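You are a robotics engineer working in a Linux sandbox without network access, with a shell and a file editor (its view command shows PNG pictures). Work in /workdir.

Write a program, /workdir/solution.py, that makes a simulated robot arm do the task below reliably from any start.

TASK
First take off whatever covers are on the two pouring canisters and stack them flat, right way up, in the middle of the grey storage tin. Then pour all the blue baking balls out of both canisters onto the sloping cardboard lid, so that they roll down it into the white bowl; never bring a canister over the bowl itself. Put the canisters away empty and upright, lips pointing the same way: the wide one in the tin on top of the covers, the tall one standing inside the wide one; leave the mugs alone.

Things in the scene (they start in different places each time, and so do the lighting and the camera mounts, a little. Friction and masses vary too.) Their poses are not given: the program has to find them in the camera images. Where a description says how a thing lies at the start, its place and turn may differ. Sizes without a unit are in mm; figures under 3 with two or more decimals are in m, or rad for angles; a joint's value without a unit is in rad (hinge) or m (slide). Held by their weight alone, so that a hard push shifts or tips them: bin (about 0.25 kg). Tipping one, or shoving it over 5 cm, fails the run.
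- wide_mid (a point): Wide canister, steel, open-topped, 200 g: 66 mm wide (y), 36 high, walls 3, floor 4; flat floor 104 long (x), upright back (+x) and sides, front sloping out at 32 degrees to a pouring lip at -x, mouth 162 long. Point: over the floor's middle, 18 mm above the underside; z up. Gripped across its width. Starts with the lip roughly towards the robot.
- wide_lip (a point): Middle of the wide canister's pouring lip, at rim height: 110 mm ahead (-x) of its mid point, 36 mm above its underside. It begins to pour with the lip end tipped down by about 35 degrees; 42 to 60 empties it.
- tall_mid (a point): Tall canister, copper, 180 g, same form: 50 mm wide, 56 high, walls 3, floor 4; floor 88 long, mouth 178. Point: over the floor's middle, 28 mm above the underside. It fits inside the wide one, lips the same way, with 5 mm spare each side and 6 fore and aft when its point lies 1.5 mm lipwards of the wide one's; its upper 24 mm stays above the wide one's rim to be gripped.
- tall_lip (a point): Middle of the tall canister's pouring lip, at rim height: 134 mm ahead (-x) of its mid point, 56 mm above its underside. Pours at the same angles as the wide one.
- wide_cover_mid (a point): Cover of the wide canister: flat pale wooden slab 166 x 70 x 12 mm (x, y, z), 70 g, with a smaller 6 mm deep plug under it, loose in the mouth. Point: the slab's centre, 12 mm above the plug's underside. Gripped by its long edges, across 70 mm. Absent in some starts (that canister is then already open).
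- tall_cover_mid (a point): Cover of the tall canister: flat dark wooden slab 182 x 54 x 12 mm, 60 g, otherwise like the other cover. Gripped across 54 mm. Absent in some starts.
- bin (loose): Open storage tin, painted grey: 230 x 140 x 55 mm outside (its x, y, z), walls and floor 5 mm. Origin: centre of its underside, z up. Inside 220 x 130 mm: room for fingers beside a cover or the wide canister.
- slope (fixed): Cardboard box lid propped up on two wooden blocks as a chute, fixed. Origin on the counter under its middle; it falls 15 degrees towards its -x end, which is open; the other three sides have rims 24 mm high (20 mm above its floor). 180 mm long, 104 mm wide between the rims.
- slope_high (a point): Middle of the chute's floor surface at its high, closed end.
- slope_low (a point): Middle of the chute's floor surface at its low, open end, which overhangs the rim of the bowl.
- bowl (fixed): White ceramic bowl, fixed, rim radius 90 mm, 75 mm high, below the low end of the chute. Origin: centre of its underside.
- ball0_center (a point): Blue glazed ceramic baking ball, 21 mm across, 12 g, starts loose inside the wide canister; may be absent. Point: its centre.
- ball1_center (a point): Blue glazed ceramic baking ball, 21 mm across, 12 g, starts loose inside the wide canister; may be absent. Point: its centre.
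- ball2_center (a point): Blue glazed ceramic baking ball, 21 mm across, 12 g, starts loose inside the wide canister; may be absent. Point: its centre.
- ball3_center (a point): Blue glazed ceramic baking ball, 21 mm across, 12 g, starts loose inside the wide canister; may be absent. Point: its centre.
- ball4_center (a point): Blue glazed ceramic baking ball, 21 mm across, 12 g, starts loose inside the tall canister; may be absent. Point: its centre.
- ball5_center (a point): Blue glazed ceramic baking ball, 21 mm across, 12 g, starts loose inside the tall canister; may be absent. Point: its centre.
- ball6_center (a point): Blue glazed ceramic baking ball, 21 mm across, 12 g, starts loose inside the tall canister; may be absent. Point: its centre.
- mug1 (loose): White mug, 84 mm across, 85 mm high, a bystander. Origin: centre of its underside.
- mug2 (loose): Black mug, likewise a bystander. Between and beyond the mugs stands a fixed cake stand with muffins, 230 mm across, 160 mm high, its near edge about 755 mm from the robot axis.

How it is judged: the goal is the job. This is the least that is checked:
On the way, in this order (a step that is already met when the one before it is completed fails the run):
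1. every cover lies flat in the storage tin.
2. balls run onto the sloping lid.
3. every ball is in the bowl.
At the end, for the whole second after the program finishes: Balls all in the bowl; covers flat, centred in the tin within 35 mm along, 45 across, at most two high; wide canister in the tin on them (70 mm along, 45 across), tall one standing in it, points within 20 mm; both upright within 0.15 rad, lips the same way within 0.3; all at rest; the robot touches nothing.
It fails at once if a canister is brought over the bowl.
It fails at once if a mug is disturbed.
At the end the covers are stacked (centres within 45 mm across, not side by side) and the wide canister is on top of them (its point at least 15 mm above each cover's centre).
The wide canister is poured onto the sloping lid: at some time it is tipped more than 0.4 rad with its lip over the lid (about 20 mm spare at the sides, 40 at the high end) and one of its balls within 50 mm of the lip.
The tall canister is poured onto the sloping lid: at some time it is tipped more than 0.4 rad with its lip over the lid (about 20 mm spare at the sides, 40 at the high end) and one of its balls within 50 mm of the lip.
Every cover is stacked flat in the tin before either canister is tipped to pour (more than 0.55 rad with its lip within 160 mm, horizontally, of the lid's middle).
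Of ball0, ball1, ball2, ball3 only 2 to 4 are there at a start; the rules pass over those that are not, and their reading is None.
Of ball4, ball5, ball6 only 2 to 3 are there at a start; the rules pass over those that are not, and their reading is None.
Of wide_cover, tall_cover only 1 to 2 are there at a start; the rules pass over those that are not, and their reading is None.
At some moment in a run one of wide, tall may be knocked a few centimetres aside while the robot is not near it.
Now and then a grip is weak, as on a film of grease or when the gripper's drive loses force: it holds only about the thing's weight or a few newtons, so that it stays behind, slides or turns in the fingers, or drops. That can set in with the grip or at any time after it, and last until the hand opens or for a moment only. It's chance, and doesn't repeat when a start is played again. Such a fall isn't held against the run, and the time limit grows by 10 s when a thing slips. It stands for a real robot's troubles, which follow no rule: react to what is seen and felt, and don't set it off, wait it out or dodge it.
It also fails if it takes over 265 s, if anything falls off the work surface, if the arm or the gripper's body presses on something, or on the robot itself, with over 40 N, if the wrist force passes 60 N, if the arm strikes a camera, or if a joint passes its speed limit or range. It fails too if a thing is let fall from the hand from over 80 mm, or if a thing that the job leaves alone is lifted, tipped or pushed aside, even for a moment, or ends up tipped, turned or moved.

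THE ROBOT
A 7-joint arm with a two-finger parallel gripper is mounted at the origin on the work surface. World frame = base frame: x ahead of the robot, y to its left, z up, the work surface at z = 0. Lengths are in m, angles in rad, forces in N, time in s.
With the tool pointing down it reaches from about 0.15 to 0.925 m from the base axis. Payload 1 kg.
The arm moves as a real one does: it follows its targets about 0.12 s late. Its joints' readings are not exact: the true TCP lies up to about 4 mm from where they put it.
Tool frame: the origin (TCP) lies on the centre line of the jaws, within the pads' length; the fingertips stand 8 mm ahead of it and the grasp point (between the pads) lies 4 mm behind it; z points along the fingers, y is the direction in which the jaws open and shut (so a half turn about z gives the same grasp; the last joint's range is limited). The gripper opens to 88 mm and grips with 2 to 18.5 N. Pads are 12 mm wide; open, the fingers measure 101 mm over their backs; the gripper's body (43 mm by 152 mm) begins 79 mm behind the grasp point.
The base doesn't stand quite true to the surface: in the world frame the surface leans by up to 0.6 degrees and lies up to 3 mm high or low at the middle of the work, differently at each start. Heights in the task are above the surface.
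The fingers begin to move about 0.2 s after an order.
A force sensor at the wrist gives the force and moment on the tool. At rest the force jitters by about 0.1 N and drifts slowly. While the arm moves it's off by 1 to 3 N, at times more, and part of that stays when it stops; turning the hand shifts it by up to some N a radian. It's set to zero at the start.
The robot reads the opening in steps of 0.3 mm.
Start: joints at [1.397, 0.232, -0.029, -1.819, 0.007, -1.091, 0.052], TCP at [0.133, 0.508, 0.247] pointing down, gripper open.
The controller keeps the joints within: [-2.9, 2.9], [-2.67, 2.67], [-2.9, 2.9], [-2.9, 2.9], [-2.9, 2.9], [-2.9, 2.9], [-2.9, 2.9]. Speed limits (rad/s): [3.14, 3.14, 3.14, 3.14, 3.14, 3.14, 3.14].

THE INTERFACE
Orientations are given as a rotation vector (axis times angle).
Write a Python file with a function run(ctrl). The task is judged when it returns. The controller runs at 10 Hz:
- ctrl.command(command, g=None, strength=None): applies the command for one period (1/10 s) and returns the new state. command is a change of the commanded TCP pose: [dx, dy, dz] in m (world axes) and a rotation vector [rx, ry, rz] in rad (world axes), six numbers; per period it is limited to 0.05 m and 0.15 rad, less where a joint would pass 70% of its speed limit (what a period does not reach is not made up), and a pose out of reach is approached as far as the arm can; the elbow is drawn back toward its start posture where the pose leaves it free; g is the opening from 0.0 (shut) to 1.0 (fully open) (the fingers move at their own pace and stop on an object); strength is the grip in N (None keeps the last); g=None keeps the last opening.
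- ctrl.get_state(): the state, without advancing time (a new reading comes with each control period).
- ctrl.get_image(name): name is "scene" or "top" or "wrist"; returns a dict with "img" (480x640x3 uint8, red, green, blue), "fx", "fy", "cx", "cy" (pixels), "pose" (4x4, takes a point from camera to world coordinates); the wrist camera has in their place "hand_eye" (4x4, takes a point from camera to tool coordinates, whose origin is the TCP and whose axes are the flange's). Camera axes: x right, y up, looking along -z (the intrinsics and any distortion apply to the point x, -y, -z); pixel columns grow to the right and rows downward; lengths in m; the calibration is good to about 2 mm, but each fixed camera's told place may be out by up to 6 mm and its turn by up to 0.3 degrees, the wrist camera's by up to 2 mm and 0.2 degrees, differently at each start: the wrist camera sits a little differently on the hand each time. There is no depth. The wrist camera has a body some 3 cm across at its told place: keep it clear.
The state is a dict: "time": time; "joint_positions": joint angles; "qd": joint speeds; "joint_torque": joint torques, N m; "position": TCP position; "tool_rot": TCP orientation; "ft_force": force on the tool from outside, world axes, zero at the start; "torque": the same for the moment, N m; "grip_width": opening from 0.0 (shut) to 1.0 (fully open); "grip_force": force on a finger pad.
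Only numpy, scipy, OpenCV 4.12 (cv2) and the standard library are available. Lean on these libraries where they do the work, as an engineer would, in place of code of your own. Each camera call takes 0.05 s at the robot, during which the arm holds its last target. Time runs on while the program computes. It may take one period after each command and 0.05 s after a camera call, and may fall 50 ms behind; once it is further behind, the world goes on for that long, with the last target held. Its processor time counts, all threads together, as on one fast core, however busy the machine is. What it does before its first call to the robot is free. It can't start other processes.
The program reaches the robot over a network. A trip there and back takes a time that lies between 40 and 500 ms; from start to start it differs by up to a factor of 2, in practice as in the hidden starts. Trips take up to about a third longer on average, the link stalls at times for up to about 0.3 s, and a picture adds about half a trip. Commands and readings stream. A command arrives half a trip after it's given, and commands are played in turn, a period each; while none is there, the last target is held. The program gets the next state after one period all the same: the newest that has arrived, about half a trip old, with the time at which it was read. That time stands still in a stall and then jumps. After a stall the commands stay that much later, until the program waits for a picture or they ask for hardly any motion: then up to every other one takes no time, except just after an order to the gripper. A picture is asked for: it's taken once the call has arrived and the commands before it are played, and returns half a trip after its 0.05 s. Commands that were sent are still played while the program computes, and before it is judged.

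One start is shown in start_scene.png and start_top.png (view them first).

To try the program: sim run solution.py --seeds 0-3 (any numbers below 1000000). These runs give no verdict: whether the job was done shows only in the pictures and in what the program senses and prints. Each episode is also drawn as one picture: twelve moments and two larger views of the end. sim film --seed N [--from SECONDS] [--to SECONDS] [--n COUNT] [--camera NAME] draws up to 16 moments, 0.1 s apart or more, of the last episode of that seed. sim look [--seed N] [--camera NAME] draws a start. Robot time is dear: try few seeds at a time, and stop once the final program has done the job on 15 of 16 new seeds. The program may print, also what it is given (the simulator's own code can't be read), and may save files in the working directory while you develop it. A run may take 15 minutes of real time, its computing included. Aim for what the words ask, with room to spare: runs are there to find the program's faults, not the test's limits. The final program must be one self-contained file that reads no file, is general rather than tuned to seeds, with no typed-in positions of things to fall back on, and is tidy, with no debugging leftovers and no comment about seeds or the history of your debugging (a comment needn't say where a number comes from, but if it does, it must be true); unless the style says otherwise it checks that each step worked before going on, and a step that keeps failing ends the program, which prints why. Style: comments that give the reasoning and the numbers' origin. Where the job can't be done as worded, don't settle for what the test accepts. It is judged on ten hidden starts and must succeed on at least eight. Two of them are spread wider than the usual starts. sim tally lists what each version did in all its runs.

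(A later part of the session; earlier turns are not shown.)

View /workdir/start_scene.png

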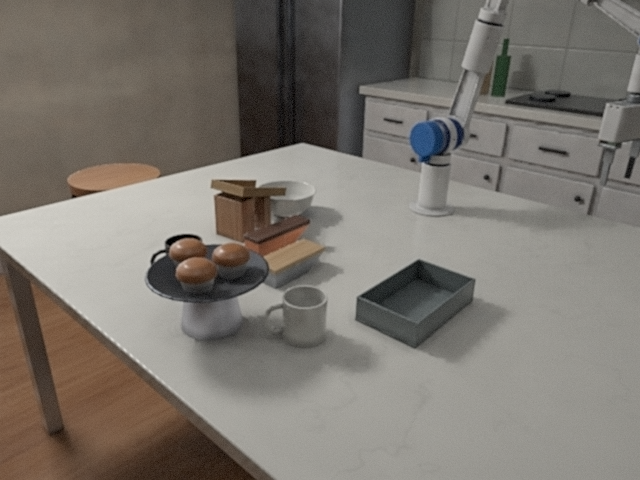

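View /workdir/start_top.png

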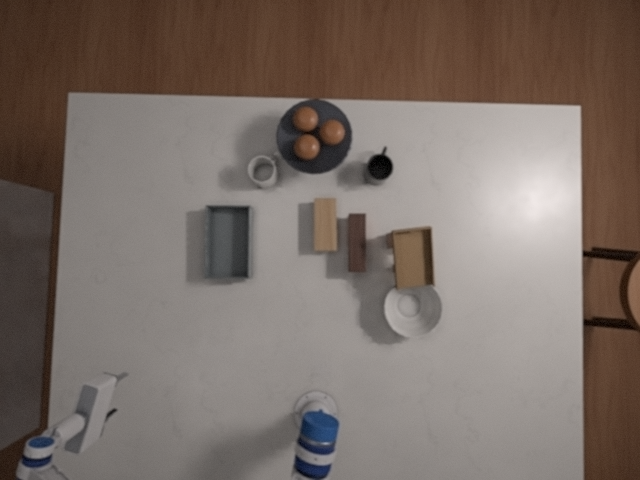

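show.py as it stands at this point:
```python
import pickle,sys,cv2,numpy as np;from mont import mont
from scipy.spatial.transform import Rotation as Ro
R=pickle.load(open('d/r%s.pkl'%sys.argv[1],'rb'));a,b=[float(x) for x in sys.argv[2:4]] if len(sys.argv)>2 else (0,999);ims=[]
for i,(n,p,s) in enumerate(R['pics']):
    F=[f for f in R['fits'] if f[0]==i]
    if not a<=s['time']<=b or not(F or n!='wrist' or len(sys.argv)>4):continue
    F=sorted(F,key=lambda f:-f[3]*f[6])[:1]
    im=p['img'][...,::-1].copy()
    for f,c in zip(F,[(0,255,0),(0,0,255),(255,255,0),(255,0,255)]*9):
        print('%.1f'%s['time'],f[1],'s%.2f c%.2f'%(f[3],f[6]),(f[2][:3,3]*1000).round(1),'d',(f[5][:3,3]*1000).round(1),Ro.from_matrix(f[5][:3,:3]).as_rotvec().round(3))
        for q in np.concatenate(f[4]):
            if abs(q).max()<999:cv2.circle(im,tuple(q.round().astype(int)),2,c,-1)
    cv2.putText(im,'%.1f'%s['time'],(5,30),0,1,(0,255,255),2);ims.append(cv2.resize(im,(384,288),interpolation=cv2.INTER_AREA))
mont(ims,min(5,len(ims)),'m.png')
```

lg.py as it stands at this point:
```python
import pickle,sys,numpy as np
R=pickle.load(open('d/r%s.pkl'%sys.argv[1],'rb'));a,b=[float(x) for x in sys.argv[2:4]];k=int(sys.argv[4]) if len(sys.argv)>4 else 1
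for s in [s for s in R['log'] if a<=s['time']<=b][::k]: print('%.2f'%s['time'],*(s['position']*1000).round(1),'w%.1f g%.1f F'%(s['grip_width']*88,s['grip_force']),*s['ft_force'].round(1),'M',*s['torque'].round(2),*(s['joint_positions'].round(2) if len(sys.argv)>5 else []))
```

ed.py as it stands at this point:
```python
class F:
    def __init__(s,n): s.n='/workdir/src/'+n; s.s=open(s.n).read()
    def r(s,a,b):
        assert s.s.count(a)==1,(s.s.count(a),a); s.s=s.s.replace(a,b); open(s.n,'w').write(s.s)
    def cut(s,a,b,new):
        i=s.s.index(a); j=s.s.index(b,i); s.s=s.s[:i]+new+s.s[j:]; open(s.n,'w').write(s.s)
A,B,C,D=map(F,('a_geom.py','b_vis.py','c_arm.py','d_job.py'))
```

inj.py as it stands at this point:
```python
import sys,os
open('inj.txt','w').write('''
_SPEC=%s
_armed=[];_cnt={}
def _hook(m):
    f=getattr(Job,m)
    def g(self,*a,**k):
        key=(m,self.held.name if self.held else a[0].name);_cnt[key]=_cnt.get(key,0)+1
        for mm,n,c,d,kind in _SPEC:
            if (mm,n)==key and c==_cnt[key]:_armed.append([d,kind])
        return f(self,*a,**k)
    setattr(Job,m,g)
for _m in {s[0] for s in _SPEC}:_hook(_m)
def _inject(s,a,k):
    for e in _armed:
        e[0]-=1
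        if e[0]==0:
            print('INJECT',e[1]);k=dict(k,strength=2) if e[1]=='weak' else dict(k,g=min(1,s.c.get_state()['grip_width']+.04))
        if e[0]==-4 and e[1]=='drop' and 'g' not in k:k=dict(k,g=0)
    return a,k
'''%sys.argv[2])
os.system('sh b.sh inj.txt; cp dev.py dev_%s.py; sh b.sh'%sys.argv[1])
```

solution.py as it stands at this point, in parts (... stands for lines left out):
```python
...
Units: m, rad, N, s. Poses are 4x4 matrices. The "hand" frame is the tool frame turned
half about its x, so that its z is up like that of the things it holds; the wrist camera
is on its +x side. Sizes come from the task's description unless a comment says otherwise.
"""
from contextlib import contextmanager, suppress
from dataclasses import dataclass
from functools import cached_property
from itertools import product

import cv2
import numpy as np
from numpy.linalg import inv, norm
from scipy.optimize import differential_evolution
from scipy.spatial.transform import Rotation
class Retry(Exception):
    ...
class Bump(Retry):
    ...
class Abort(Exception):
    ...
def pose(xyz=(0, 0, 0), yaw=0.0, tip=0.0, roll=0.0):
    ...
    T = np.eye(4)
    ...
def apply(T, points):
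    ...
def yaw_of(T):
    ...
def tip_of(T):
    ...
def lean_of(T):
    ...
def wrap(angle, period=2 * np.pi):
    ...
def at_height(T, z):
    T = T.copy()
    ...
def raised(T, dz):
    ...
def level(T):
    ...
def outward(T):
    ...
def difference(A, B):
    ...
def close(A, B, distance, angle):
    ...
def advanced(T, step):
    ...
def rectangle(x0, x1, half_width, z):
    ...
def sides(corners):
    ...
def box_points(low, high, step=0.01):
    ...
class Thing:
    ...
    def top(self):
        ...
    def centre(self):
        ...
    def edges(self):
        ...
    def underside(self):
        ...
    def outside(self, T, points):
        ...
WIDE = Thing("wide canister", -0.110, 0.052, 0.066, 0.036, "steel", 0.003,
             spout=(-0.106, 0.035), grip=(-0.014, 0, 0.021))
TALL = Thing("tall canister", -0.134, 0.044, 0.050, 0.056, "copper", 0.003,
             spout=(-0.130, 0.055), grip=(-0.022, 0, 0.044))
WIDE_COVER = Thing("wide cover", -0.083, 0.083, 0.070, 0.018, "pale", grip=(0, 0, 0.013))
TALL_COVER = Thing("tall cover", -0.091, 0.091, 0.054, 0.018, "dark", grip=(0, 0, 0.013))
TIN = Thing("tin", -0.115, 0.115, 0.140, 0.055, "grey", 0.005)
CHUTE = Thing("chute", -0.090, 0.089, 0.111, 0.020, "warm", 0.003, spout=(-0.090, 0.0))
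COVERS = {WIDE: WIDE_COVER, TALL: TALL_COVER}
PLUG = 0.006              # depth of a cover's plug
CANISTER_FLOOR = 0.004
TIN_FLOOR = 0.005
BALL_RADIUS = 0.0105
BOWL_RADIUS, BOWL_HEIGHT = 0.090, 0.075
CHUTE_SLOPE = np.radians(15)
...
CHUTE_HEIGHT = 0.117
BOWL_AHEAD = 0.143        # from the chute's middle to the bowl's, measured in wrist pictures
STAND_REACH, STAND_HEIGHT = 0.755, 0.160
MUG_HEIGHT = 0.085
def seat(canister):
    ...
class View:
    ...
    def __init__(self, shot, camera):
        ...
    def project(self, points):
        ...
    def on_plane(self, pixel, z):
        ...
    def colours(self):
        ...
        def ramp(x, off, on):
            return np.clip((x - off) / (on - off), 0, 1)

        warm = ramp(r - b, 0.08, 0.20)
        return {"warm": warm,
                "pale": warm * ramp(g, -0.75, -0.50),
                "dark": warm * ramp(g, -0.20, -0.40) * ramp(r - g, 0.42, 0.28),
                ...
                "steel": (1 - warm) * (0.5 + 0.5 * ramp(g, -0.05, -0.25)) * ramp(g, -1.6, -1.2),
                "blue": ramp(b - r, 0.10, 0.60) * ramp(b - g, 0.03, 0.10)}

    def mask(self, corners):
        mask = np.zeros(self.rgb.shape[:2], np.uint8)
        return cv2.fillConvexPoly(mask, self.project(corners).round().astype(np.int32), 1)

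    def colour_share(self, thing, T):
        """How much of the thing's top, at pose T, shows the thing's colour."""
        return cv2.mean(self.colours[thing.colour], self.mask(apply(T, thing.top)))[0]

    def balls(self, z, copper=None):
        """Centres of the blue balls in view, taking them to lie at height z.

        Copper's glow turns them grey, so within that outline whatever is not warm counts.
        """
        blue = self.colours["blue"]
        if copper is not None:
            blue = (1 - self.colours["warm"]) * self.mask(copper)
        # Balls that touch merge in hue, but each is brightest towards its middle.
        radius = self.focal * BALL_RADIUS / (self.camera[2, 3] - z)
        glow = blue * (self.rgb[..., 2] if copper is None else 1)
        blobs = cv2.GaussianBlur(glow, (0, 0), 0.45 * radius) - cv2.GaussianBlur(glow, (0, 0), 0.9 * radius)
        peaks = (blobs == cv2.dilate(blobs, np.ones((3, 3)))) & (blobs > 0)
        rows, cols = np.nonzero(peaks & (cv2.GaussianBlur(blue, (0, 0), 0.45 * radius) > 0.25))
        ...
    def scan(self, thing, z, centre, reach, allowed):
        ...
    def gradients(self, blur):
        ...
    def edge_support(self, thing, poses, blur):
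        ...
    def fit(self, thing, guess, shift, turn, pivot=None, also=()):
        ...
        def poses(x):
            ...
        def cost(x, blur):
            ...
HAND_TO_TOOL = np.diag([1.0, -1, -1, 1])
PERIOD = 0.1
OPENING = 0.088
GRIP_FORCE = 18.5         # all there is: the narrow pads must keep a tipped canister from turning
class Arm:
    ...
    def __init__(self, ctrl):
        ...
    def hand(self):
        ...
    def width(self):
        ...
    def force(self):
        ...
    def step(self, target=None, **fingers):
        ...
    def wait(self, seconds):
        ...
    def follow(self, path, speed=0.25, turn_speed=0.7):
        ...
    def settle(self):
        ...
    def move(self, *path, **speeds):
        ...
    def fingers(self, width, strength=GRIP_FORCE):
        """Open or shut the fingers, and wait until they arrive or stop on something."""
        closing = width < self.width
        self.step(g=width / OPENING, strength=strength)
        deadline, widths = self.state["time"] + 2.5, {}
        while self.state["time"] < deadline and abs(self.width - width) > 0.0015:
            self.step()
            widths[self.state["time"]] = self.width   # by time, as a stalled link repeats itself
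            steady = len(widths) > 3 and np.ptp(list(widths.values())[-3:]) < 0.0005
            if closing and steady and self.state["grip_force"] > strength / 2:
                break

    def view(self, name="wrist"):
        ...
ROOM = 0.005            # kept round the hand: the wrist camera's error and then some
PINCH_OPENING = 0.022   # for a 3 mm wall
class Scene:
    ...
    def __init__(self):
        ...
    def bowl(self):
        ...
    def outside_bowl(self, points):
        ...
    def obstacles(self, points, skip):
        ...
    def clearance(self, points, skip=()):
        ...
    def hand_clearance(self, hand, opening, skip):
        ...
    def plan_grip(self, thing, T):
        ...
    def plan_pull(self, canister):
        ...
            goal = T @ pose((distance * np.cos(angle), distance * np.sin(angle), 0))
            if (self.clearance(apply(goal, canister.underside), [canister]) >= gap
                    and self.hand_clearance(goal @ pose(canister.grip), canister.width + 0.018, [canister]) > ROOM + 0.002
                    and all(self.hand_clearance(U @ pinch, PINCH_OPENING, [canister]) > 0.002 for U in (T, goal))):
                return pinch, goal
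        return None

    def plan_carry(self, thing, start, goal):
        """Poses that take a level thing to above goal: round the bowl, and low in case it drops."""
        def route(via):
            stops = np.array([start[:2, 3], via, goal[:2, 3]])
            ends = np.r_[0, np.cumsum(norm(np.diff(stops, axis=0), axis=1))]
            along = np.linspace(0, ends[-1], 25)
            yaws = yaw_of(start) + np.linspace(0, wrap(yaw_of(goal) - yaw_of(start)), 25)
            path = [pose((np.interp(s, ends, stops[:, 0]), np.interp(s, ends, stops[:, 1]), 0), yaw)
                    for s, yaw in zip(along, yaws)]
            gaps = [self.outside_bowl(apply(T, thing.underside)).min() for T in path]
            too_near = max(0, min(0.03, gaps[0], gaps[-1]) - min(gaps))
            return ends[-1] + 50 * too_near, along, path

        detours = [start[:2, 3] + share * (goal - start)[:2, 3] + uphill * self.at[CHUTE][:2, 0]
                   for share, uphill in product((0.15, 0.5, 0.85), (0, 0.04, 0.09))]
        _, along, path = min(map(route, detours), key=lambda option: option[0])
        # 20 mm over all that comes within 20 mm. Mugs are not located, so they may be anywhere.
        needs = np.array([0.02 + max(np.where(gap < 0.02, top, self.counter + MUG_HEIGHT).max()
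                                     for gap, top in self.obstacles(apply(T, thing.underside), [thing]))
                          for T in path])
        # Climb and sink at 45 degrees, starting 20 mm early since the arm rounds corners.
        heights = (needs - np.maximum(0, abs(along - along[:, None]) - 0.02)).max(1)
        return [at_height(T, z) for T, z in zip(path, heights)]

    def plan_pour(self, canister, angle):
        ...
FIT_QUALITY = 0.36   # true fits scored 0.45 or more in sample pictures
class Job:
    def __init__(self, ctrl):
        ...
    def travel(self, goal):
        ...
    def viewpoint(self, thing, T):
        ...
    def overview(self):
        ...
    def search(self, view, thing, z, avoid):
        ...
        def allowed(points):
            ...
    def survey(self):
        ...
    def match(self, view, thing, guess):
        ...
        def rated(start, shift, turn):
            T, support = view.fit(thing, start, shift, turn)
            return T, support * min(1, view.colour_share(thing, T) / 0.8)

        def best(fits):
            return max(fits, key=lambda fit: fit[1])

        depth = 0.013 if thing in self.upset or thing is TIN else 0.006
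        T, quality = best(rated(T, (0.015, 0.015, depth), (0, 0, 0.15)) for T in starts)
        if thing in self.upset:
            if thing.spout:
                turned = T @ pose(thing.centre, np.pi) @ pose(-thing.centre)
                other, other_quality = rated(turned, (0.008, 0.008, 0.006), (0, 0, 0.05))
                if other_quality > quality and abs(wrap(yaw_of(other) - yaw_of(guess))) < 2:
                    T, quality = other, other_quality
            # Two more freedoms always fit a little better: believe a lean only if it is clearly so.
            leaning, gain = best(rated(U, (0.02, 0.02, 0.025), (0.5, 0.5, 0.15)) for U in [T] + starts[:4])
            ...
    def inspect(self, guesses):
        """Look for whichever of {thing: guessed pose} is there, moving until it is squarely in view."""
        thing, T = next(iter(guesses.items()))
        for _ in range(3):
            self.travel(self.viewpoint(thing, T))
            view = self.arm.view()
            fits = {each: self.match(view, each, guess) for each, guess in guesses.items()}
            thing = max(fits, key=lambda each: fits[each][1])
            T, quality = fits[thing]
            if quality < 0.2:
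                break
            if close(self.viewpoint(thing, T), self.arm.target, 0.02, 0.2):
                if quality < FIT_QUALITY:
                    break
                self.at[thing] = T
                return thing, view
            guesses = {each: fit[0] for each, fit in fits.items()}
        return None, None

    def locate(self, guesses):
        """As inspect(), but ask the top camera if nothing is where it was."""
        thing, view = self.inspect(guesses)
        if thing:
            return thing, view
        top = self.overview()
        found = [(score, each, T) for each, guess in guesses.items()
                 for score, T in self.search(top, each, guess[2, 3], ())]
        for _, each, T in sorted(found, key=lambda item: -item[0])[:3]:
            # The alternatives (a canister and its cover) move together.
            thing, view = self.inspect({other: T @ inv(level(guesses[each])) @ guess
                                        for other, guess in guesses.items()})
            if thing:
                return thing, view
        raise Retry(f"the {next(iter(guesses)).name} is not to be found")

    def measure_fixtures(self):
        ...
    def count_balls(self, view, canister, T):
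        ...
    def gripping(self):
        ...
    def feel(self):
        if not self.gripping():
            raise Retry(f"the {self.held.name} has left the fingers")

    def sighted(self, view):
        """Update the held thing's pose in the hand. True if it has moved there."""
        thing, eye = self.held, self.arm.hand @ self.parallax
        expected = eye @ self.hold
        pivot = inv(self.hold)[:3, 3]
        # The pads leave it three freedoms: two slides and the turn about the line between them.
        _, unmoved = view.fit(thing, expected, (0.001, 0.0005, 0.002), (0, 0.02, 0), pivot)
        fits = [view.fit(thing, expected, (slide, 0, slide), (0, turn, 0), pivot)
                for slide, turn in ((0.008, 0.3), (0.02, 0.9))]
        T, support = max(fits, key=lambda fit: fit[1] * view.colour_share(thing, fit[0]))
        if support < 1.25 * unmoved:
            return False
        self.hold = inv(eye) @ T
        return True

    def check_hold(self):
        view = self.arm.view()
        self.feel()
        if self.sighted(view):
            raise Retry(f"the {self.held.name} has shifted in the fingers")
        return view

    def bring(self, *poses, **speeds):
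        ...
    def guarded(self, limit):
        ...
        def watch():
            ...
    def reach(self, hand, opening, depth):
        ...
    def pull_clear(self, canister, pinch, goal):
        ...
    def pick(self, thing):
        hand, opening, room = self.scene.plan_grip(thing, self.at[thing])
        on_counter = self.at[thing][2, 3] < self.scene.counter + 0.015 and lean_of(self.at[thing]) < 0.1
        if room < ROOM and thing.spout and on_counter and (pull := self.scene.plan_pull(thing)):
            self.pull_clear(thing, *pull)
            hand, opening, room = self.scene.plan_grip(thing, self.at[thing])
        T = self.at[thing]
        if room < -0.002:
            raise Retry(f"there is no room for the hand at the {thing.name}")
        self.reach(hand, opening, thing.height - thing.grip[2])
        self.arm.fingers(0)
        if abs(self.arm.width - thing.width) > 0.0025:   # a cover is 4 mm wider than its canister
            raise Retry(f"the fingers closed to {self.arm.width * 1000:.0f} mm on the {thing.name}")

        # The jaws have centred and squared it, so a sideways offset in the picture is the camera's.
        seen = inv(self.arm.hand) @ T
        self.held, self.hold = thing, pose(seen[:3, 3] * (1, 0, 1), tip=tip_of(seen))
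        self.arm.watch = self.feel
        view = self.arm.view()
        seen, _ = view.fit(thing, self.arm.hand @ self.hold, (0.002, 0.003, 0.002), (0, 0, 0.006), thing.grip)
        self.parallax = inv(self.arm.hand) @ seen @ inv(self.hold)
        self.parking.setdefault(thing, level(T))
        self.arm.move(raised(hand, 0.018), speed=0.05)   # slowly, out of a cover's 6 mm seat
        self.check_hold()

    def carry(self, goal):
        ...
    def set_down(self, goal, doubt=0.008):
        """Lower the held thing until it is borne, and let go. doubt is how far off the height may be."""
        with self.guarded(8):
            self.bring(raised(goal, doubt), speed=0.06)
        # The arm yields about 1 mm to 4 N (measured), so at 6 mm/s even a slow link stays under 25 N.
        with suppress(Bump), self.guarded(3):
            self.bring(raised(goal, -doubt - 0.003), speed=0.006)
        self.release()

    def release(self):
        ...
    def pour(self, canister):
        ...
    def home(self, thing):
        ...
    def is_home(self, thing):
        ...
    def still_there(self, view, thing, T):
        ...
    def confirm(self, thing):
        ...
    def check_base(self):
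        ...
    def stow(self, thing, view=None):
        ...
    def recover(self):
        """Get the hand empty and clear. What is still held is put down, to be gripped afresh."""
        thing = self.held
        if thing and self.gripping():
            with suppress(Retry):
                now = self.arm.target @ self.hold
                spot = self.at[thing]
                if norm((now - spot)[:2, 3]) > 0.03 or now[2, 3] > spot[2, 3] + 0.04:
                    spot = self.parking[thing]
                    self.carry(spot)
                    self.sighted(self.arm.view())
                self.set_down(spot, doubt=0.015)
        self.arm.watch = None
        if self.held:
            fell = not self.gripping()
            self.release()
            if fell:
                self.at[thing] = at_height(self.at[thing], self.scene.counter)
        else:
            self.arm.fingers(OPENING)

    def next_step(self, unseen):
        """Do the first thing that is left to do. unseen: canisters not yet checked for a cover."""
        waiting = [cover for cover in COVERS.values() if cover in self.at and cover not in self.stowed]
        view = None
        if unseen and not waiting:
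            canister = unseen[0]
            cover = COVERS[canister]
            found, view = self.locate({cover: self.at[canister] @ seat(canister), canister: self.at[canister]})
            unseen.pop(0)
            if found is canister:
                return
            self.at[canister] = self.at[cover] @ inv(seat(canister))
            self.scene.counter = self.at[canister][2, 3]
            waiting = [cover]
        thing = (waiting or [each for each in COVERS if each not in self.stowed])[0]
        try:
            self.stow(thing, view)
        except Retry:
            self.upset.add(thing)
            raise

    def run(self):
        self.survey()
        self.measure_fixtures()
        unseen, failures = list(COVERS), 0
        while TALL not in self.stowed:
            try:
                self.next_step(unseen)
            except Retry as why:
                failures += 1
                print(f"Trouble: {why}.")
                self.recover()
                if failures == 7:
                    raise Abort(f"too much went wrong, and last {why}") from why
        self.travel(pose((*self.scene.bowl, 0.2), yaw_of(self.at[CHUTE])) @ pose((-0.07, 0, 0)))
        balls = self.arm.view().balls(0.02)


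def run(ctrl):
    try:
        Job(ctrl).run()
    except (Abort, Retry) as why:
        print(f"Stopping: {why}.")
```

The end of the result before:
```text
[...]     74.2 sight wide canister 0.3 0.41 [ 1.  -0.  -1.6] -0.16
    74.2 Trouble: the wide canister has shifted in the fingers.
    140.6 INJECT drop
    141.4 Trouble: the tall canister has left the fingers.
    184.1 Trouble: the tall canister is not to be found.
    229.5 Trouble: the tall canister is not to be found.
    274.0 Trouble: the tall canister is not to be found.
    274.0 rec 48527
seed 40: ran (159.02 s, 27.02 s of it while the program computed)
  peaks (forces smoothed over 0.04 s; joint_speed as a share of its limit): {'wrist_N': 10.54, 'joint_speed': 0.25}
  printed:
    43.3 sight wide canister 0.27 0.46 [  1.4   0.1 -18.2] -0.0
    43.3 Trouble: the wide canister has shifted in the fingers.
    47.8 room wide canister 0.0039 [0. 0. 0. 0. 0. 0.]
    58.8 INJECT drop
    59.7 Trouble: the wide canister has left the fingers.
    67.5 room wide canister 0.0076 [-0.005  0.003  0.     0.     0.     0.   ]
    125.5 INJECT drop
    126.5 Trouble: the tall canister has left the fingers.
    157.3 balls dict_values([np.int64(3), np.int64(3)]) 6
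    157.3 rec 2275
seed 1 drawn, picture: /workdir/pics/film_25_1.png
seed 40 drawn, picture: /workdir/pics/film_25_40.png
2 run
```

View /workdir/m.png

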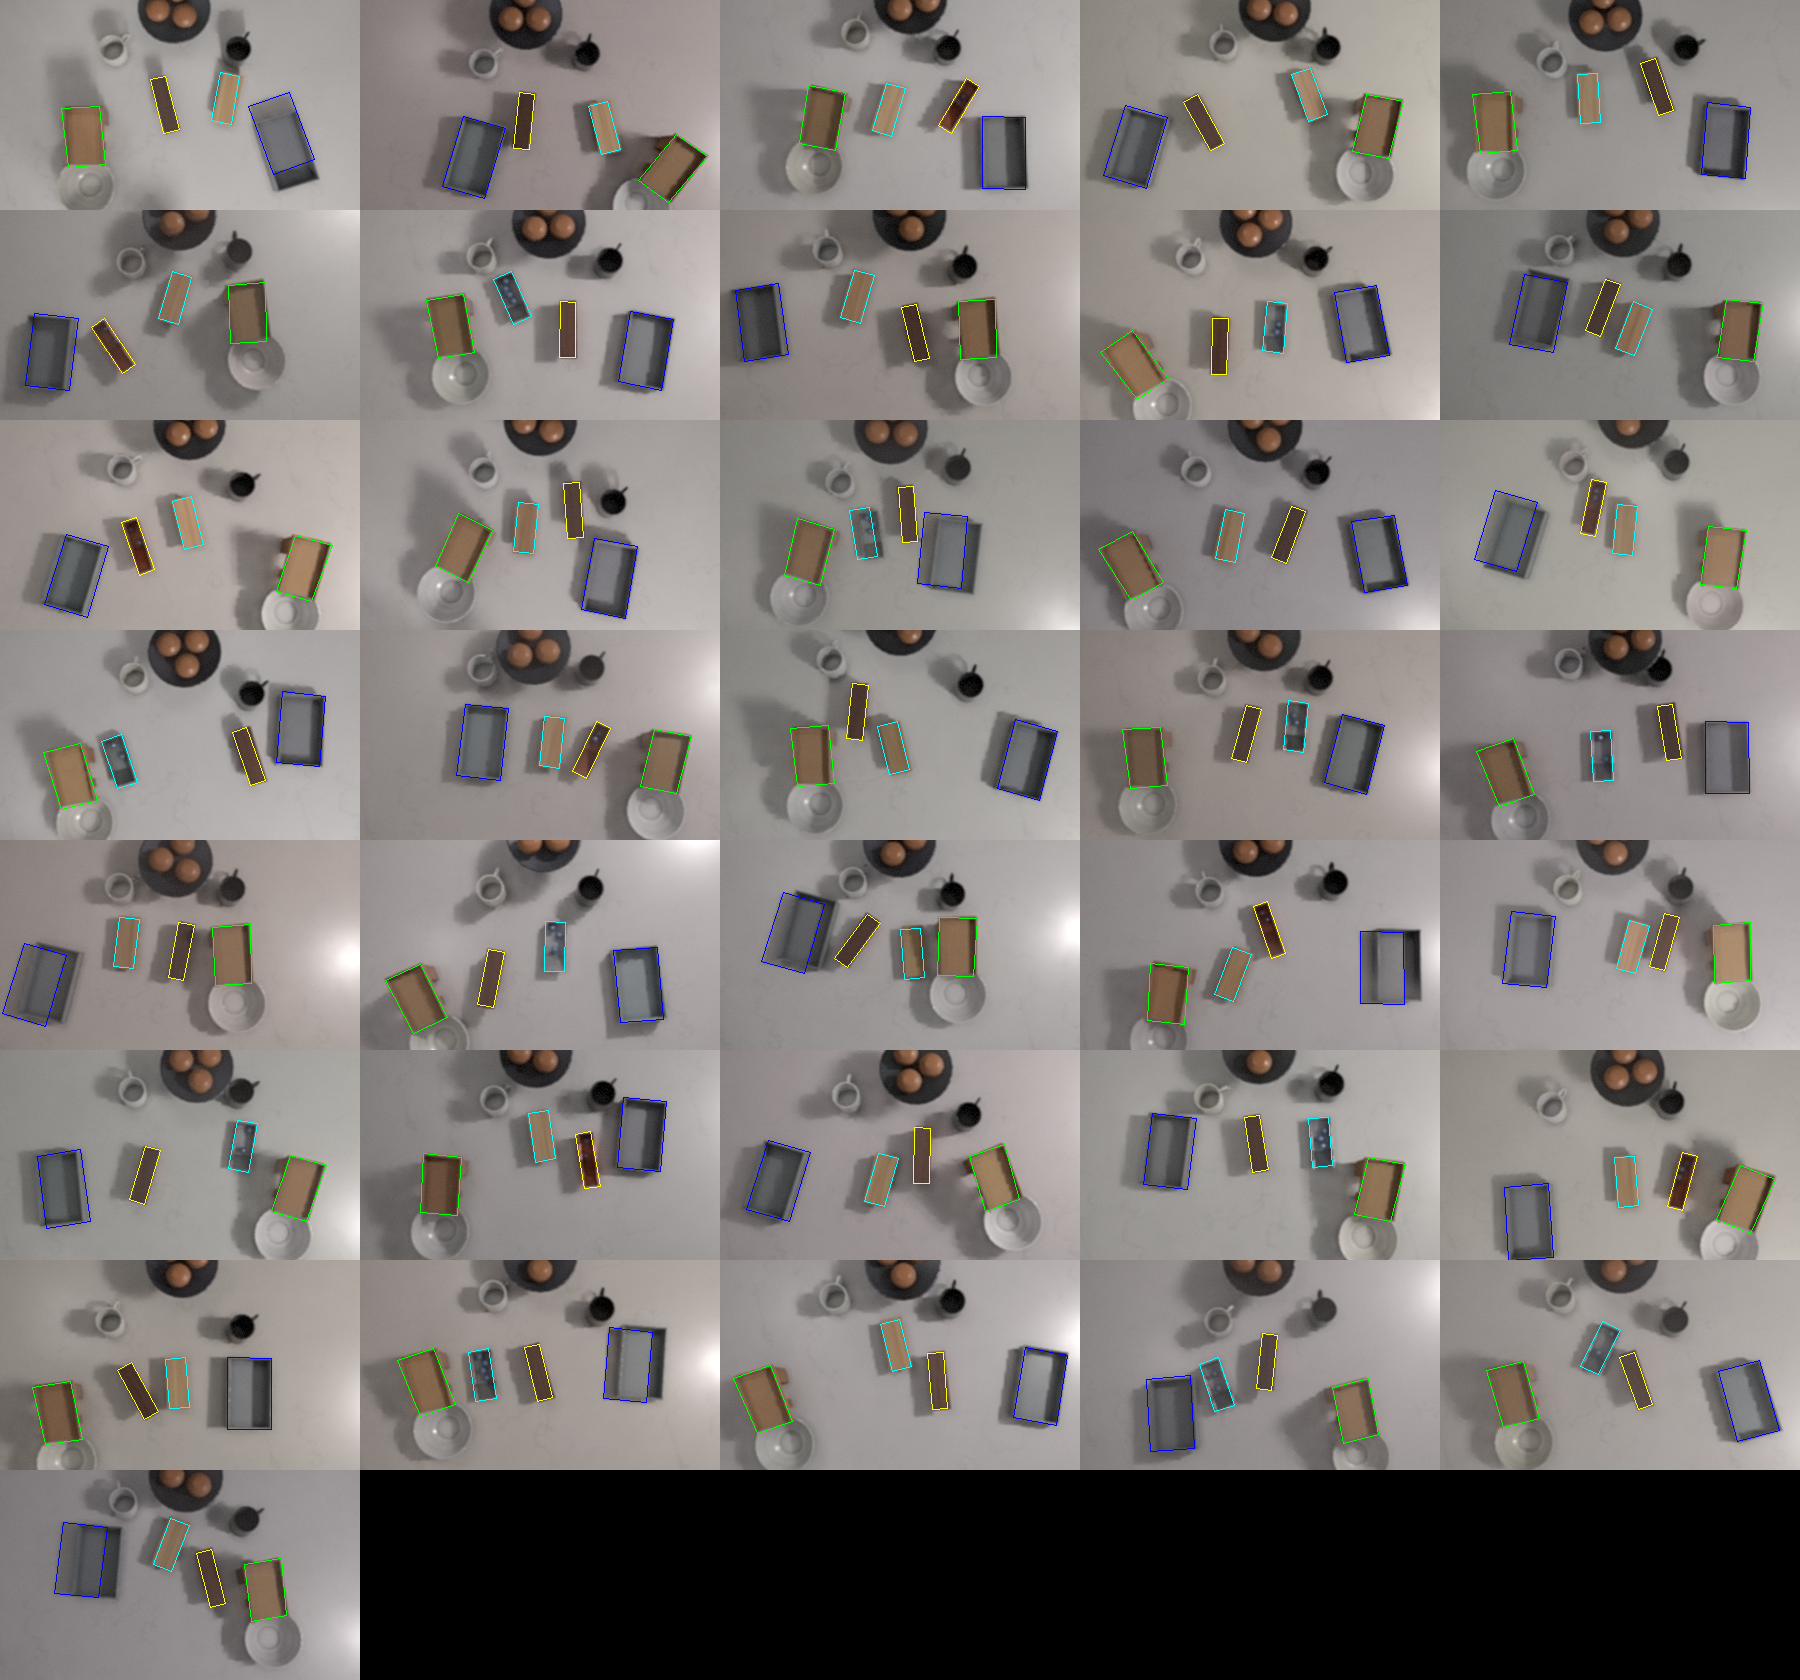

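```bash
cd /workdir; python3 show.py 8273 59 79; cp m.png a.png; python3 show.py 54421 50 78; python3 -c "
import cv2,numpy as np
L=[cv2.imread('a.png'),cv2.imread('m.png'),cv2.imread('pics/film_25_1.png')[675:]]
cv2.imwrite('m.png',np.vstack([np.pad(i,((0,0),(0,1920-i.shape[1]),(0,0))) for i in L]))"; python3 lg.py 2275 41 46.5 3
```

View /workdir/m.png

```text
62.5 tall cover s0.74 c0.52 [614.9 391.2 -25.6] d [  0.5   8.3 -13. ] [0.068 0.09  0.045]
66.9 tall cover s0.61 c0.32 [615.5 349.4 -28.4] d [-0.5 -0.9 -3.1] [-0.036  0.069 -0.007]
70.8 tall cover s0.61 c0.36 [616.1 353.3 -28.4] d [ 0.8  2.9 -3.1] [-0.033  0.104 -0.001]
53.7 tall cover s0.64 c0.33 [453.5 214.2 -19.4] d [-14.2  -8.1 -19.5] [-0.175 -0.036  0.026]
58.0 tall cover s0.67 c0.33 [455.6 207.6 -22.2] d [ 1.4 -6.7 -2.8] [0.    0.    0.013]
66.5 tall cover s0.65 c0.64 [561.7  -1.3  18.6] d [-7.2  6.4 18.4] [ 0.062  0.015 -0.042]
75.2 tall cover s0.67 c0.62 [5.623e+02 3.000e-01 1.870e+01] d [-0.   0.6 -1.8] [ 0.058  0.022 -0.006]
41.02 546.9 41.3 19.8 w65.8 g7.0 F 0.0 -0.4 0.8 M -0.06 -0.03 -0.0
41.33 546.9 41.3 19.8 w65.8 g7.0 F -0.0 -0.3 1.0 M -0.06 -0.03 -0.01
41.62 546.8 41.3 19.8 w65.8 g7.0 F 0.4 -0.4 0.7 M -0.05 -0.06 0.0
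42.31 546.8 41.3 19.8 w65.8 g7.0 F -0.3 -0.5 0.0 M -0.09 0.0 -0.0
42.61 546.2 41.4 21.0 w65.8 g7.0 F -0.0 -0.5 -0.9 M -0.05 -0.01 0.01
42.89 546.8 41.6 31.1 w65.8 g7.0 F -0.1 -0.2 -0.3 M 0.04 0.0 0.02
43.20 547.0 41.5 37.6 w65.8 g7.0 F 0.1 0.3 -0.7 M 0.05 -0.01 0.0
44.09 546.9 41.4 37.9 w65.8 g7.0 F 0.1 -0.0 -0.6 M 0.0 -0.01 0.01
44.38 546.2 41.1 43.6 w65.2 g7.0 F -0.2 -0.2 -0.5 M 0.03 0.01 0.0
44.69 546.3 41.2 52.2 w0.7 g0.0 F 0.2 -0.5 0.4 M 0.02 -0.01 -0.0
44.98 546.1 41.3 52.8 w25.3 g0.0 F -0.1 -0.3 -0.1 M 0.02 -0.0 -0.0
45.29 545.6 41.0 52.6 w82.1 g0.0 F -0.2 -0.3 -0.1 M -0.0 -0.02 0.01
45.58 545.4 41.0 52.6 w88.1 g0.0 F 0.0 -0.2 -0.1 M 0.01 -0.01 0.02
45.89 544.3 41.1 62.4 w88.1 g0.0 F 0.3 -0.2 -0.1 M 0.01 0.0 0.02
46.19 545.5 41.2 82.1 w88.1 g0.0 F 0.0 -0.3 -0.0 M 0.01 -0.01 0.01
46.49 545.1 41.1 87.8 w88.1 g0.0 F -0.1 -0.5 0.1 M 0.01 0.01 -0.0
```

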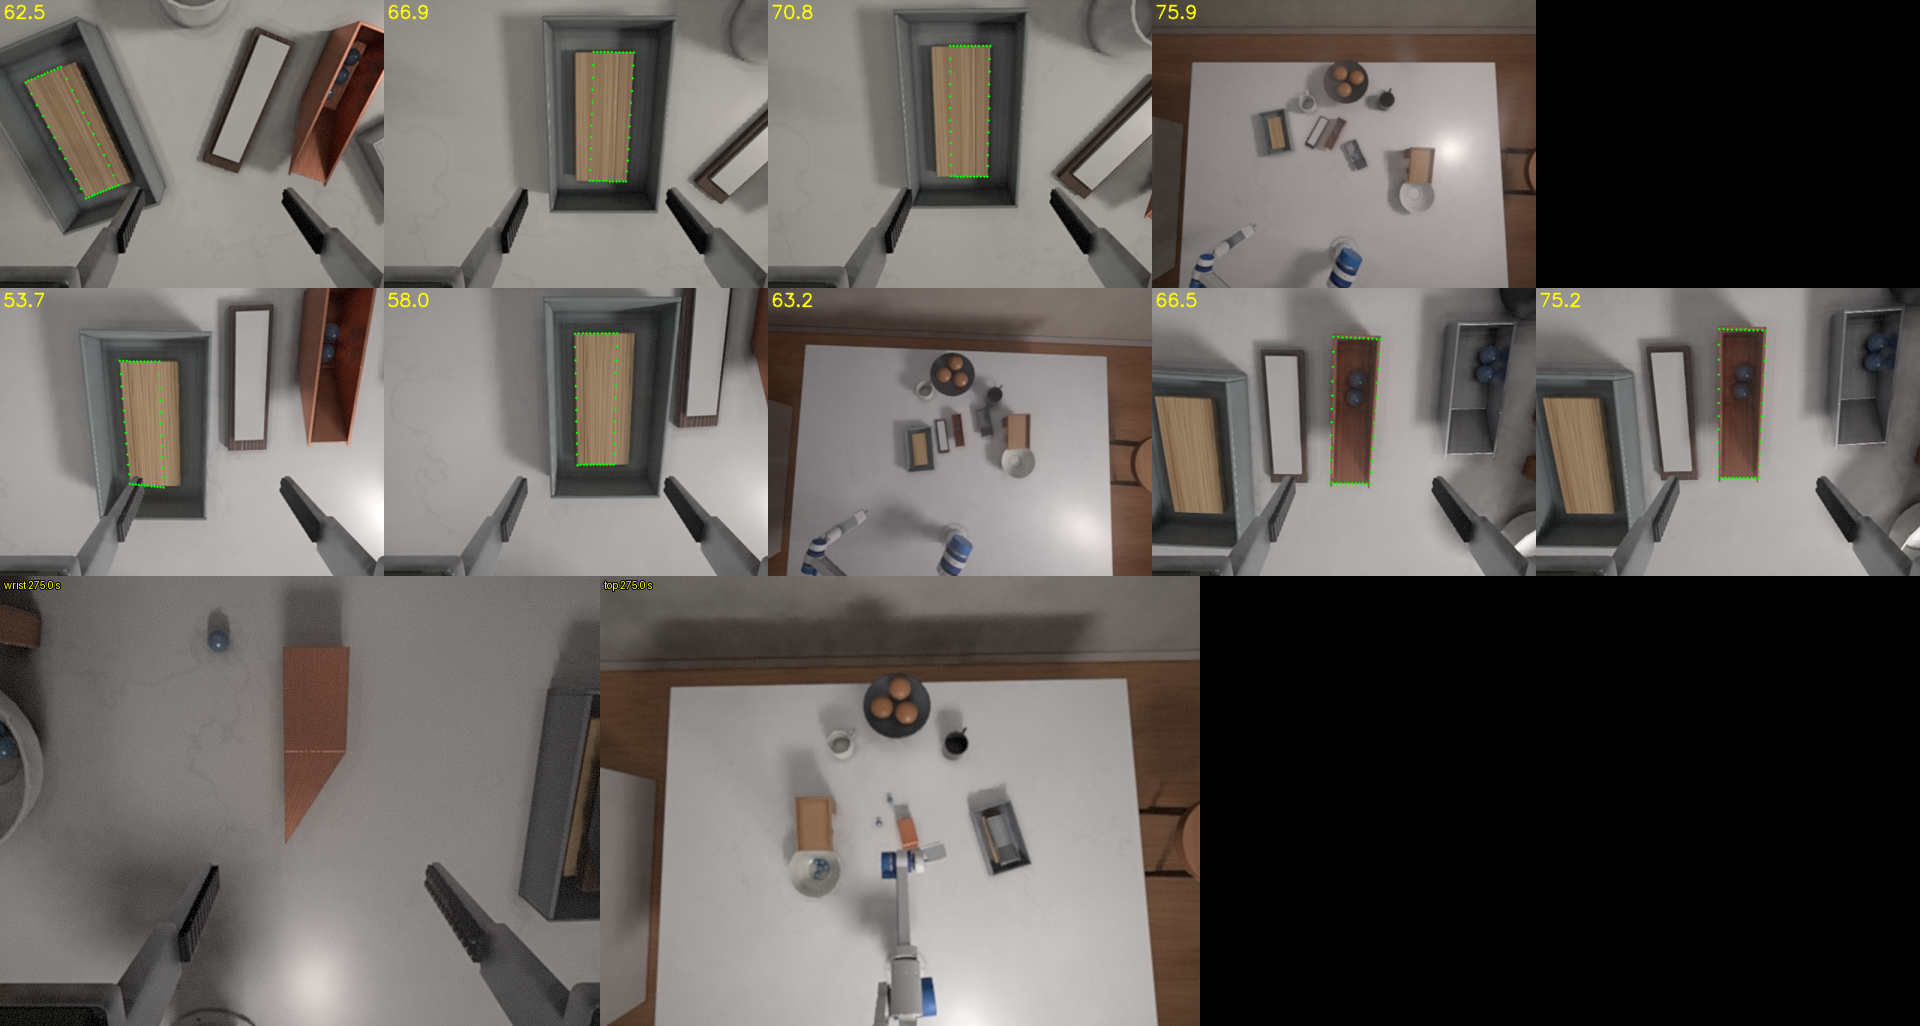

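```bash
cd /workdir; python3 - <<'E'
from ed import *
B.r('"dark": warm * ramp(g, -0.20, -0.40)','"dark": ramp(r - b, 0.04, 0.15) * ramp(g, -0.15, -0.35)')
B.cut('    def colour_share','    def balls','''    def colour_share(self, thing, T):
        """How much of the thing's top, at pose T, shows the thing's colour.

        Only a cover's middle counts, which is where an overturned one shows its white plug.
        Shaded copper looks like dark wood, so any lit copper tells against the dark cover.
        """
        mask = self.mask(apply(T, thing.top * (1 if thing.wall else (0.8, 0.7, 1))))
        share = cv2.mean(self.colours[thing.colour], mask)[0]
        if thing is TALL_COVER:
            share -= cv2.mean(self.colours["copper"], mask)[0]
        return max(share, 0)

''')
C.r('self.state["grip_force"] > strength / 2','self.state["grip_force"] > 1')
D.r('''            return T, support * min(1, view.colour_share(thing, T) / 0.8)''','''            sunk = thing in self.upset and T[2, 3] < self.scene.counter - 0.012
            return T, support * min(1, view.colour_share(thing, T) / 0.6) * (not sunk)''')
D.r('is not to be found")','is not to be found the right way up")')
D.r("for U in [T] + starts[:4])","for U in [T] + starts[:3])")
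D.r('''has left the fingers")
''','''has left the fingers")
        if self.arm.state["grip_force"] < 0.6 * GRIP_FORCE:
            raise Retry(f"the grip on the {self.held.name} is weak")
''')
D.r('''        view = self.arm.view()
        seen, _ = view.fit(''','''        self.parking.setdefault(thing, level(T))
        view = self.arm.view()
        seen, _ = view.fit(''')
D.r('''        self.parking.setdefault(thing, level(T))
        self.arm.move''','''        self.feel()
        self.arm.move''')
D.r('''        if support < 1.25 * unmoved:''','''        if support < 1.25 * unmoved or close(expected @ pose(pivot), T @ pose(pivot), 0.003, 0.07):''')
D.r('''            self.bring(raised(goal, doubt), speed=0.06)''','''            above = (self.arm.target @ self.hold - goal)[2, 3]
            self.bring(raised(goal, np.clip(above, 0, doubt)), speed=0.06)''')
D.r('''    def plan_carry''','''    def plan_rest(self, thing, hold, now, known):
        """The nearest place to put a thing down: one of the known ones, or on the bare counter."""
        def fits(T):
            hand, outline = T @ inv(hold), apply(T, thing.underside)
            wrist, camera = apply(hand, [(0, 0, 0.28), (0.094, 0, 0.14)])
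            # Mugs stood beyond 0.62 m in all sample pictures; a wrist nearer than 0.3 m folds the arm up.
            return (norm(np.vstack([outline, camera])[:, :2], axis=1).max() < 0.62 and norm(wrist[:2]) > 0.3
                    and self.clearance(outline, [thing]) > 0.03 and TIN.outside(self.at[TIN], outline).min() > 0
                    and all(self.hand_clearance(H, OPENING, [thing]) > ROOM for H in (hand, T @ pose(thing.grip))))

        def distance(T):
            return norm((T - now)[:2, 3])

        grid = [pose((x, y, self.counter)) for x, y in product(np.arange(0.36, 0.57, 0.04), np.arange(-0.4, 0.41, 0.04))]
        bare = list(islice(filter(fits, sorted(grid, key=distance)), 1))
        # The known places were reached with an upright hand; one that leans far may not fit there.
        return min(bare if bare and lean_of(hold) > 0.3 else bare + known, key=distance)

    def plan_carry''')
A.r("import product","import islice, product")
D.cut("        thing = self.held\n        if thing and","    def next_step",'''        thing, self.arm.watch = self.held, None
        self.arm.wait(0.3)
        view = self.arm.view()
        if thing and self.gripping():
            with suppress(Retry):
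                self.sighted(view)
                now, spot = self.arm.target @ self.hold, self.at[thing]
                if norm((now - spot)[:2, 3]) > 0.03 or now[2, 3] > spot[2, 3] + 0.04:
                    spot = self.scene.plan_rest(thing, self.hold, now, [self.parking[thing]])
                    self.carry(spot)
                    with self.guarded(8):
                        self.bring(raised(spot, 0.05), speed=0.08)
                    if self.gripping():
                        self.sighted(self.arm.view())
                if self.gripping():
                    self.set_down(spot, doubt=0.015)
        if self.held:
            fell = not self.gripping()
            self.release()
            if fell:
                self.at[thing] = at_height(self.at[thing], self.scene.counter)
        else:
            self.arm.fingers(min(OPENING, self.arm.width + 0.015))
            self.arm.move(self.arm.target @ pose((0, 0, 0.035)), speed=0.1)
            self.arm.step(g=1.0)

    # ---- spilled balls

    def balls_in_bowl(self):
        self.travel(pose((*self.scene.bowl, 0.2), yaw_of(self.at[CHUTE])) @ pose((-0.06, 0, 0)))
        return sum(self.scene.outside_bowl(ball) < 0 for ball in self.arm.view().balls(0.02))

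    def fetch_ball(self, rough):
        """Pick up a ball that a dropped canister spilled, and let it roll down the chute."""
        z = self.scene.counter + BALL_RADIUS + TIN_FLOOR * (TIN.outside(self.at[TIN], rough) < 0)
        heading = np.arctan2(rough[1], rough[0])
        self.travel(pose((*rough[:2], 0.19), heading) @ pose((-0.06, 0, 0)))
        ball = min(self.arm.view().balls(z), key=lambda each: norm(each - rough), default=None)
        if ball is None or norm(ball - rough) > 0.08 or self.scene.outside_bowl(ball) < 0:
            return
        opening = 0.045
        hand = max((pose(ball + (0, 0, 0.002), heading + turn) for turn in np.radians((0, 30, -30, 60, -60, 90))),
                   key=lambda H: self.scene.hand_clearance(H, opening, ()))
        if self.scene.hand_clearance(hand, opening, ()) < 0.002:
            raise Retry("a spilled ball lies where the hand cannot go")
        self.reach(hand, opening, BALL_RADIUS)
        self.arm.fingers(0, strength=8)
        if abs(self.arm.width - 2 * BALL_RADIUS) > 0.004:
            raise Retry("the fingers missed a spilled ball")
        drop = pose(apply(self.at[CHUTE], (0, 0, 0.025)), yaw_of(self.at[CHUTE]))
        self.travel(at_height(drop, 0.19))
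        self.arm.move(drop, speed=0.1)
        self.arm.fingers(opening)
        self.arm.follow([at_height(drop, 0.2)])
        self.arm.step(g=1.0)

    def account_for_balls(self):
        expected = sum(self.balls.values())
        if self.balls_in_bowl() >= expected:
            return
        for ball in self.overview().balls(self.scene.counter + BALL_RADIUS):
            if self.scene.outside_bowl(ball) > 0 and ball[0] > 0.15 and 0.25 < norm(ball[:2]) < STAND_REACH:
                self.fetch_ball(ball)
        if (count := self.balls_in_bowl()) < expected:
            raise Retry(f"only {count} of {expected} balls show in the bowl")

    # ---- the whole job

''')
D.cut("        unseen, failures =","def run(ctrl)",'''        unseen, troubles = list(COVERS), []
        while True:
            try:
                while TALL not in self.stowed:
                    self.next_step(unseen)
                self.account_for_balls()
                return
            except Retry as why:
                print(f"Trouble: {why}.")
                troubles.append(str(why))
                self.recover()
                if troubles.count(str(why)) == 4 or len(troubles) == 8:
                    raise Abort(f"it keeps going wrong: {why}") from why


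''')
D.r('''    try:
        Job(ctrl).run()
    except (Abort, Retry) as why:
        print(f"Stopping: {why}.")
''','''    job = Job(ctrl)
    try:
        job.run()
    except (Abort, Retry) as why:
        print(f"Stopping: {why}.")
    else:
        print(f"Done: {sum(job.balls.values())} balls in the bowl; in the tin:",
              ", ".join(thing.name for thing in job.stowed))
''')
Z=F('z_dbg.txt');Z.r("        _pk.dump(","        _REC['pics']=_REC['pics'][:62]\n        _pk.dump(")
E
python3 inj.py a "[('carry','tall cover',1,7,'weak'),('carry','wide canister',1,12,'weak'),('pour','tall canister',1,58,'weak')]"
python3 inj.py b "[('carry','wide canister',1,9,'drop')]"
# greasy variant: weak grip that the force reading hides
python3 inj.py c "[('pour','wide canister',1,40,'weak'),('pour','tall canister',1,40,'weak')]"; sed -i 's/< 0.6 \* GRIP_FORCE/< 0/' dev_c.py
sim run dev_a.py --seeds 42 | grep -v "still"; sim run dev_b.py --seeds 1 | grep -v "still";  sim run dev_c.py --seeds 43,44 | grep -v "still"
```

```text
seed 42: ran (115.98 s, 15.91 s of it while the program computed)
  peaks (forces smoothed over 0.04 s; joint_speed as a share of its limit): {'wrist_N': 12.52, 'joint_speed': 0.24}
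  printed:
    25.1 touch wide cover 1.5
    37.3 INJECT weak
    37.5 Trouble: the grip on the tall cover is weak.
    37.8 sight tall cover 0.48 0.62 [-0.  -0.  -5.6] 0.0
    46.4 touch tall cover -2.8
    67.7 touch tall cover -1.9
    70.6 Trouble: the tall cover does not sit right in the tin.
    83.0 Trouble: the fingers closed to 0 mm on the tall cover.
    92.7 Trouble: the fingers closed to 0 mm on the tall cover.
    102.5 Trouble: the fingers closed to 0 mm on the tall cover.
    112.2 Trouble: the fingers closed to 0 mm on the tall cover.
    114.5 Stopping: it keeps going wrong: the fingers closed to 0 mm on the tall cover.
    114.5 rec 54421
seed 42 drawn, picture: /workdir/pics/film_26_42.png
1 run
seed 1: ran (170.51 s, 18.12 s of it while the program computed)
  peaks (forces smoothed over 0.04 s; joint_speed as a share of its limit): {'wrist_N': 8.44, 'joint_speed': 0.39}
  printed:
    26.2 touch wide cover 0.4
    44.9 touch tall cover 1.8
    57.3 INJECT drop
    57.6 Trouble: the grip on the wide canister is weak.
    57.9 sight wide canister 0.08 0.16 [-13.8   2.6  10.1] 0.73
    102.7 touch wide canister -1.6
    127.9 sight tall canister 0.44 0.5 [-0.2  0.  -0. ] -0.06
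    133.5 sight tall canister 0.44 0.5 [-0.7 -0.2 -0.9] -0.07
    137.3 touch tall canister 5.5
    146.9 Trouble: only 6 of 7 balls show in the bowl.
    153.8 Trouble: only 6 of 7 balls show in the bowl.
    160.7 Trouble: only 6 of 7 balls show in the bowl.
    167.2 Trouble: only 6 of 7 balls show in the bowl.
    169.1 Stopping: it keeps going wrong: only 6 of 7 balls show in the bowl.
    169.1 rec 48527
seed 1 drawn, picture: /workdir/pics/film_27_1.png
1 run
seed 43: ran (189.3 s, 21.65 s of it while the program computed)
  peaks (forces smoothed over 0.04 s; joint_speed as a share of its limit): {'wrist_N': 4.41, 'joint_speed': 0.69}
  printed:
    26.8 touch wide cover -0.5
    48.6 INJECT weak
    53.3 sight wide canister 0.14 0.42 [-1.3  0.3 -8.4] -0.9
    53.3 Trouble: the wide canister has shifted in the fingers.
    58.6 sight wide canister 0.15 0.4 [ 0.9 -0.  -1.9] -0.29
    63.2 touch wide canister 5.4
    115.0 touch wide canister 0.4
    132.1 INJECT weak
    135.7 sight tall canister 0.27 0.47 [-3.2  0.8  6.5] -0.85
    135.7 Trouble: the tall canister has shifted in the fingers.
    143.5 touch tall canister 14.1
    181.2 touch tall canister 5.8
    187.7 Done: 6 balls in the bowl; in the tin: wide cover, wide canister, tall canister
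    187.7 rec 48833
seed 44: ran (196.67 s, 19.44 s of it while the program computed)
  peaks (forces smoothed over 0.04 s; joint_speed as a share of its limit): {'wrist_N': 12.02, 'joint_speed': 0.7}
  printed:
    26.4 touch wide cover -4.3
    44.5 touch tall cover 0.3
    49.9 room wide canister 0.0086 [-0.006 -0.001  0.     0.     0.     0.   ]
    61.5 INJECT weak
    64.9 sight wide canister 0.07 0.19 [-24.6  12.2  -2.3] -0.9
    64.9 Trouble: the wide canister has shifted in the fingers.
    65.8 sight wide canister 0.2 0.48 [ 17.3  -8.5 -11.1] -0.36
    78.5 touch wide canister -2.1
    119.5 touch wide canister -1.0
    137.0 INJECT weak
    141.4 sight tall canister 0.18 0.46 [-6.   3.  -4.9] -0.89
    141.4 Trouble: the tall canister has shifted in the fingers.
    142.2 sight tall canister 0.45 0.53 [ 4.3 -2.1 -1.6] -0.11
    146.7 sight tall canister 0.38 0.47 [ 4.5 -0.  -2.2] -0.16
    151.2 touch tall canister 4.4
    188.8 touch tall canister 2.2
    195.1 Done: 4 balls in the bowl; in the tin: wide cover, tall cover, wide canister, tall canister
    195.1 rec 67669
seed 43 drawn, picture: /workdir/pics/film_29_43.png
seed 44 drawn, picture: /workdir/pics/film_29_44.png
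2 run
```

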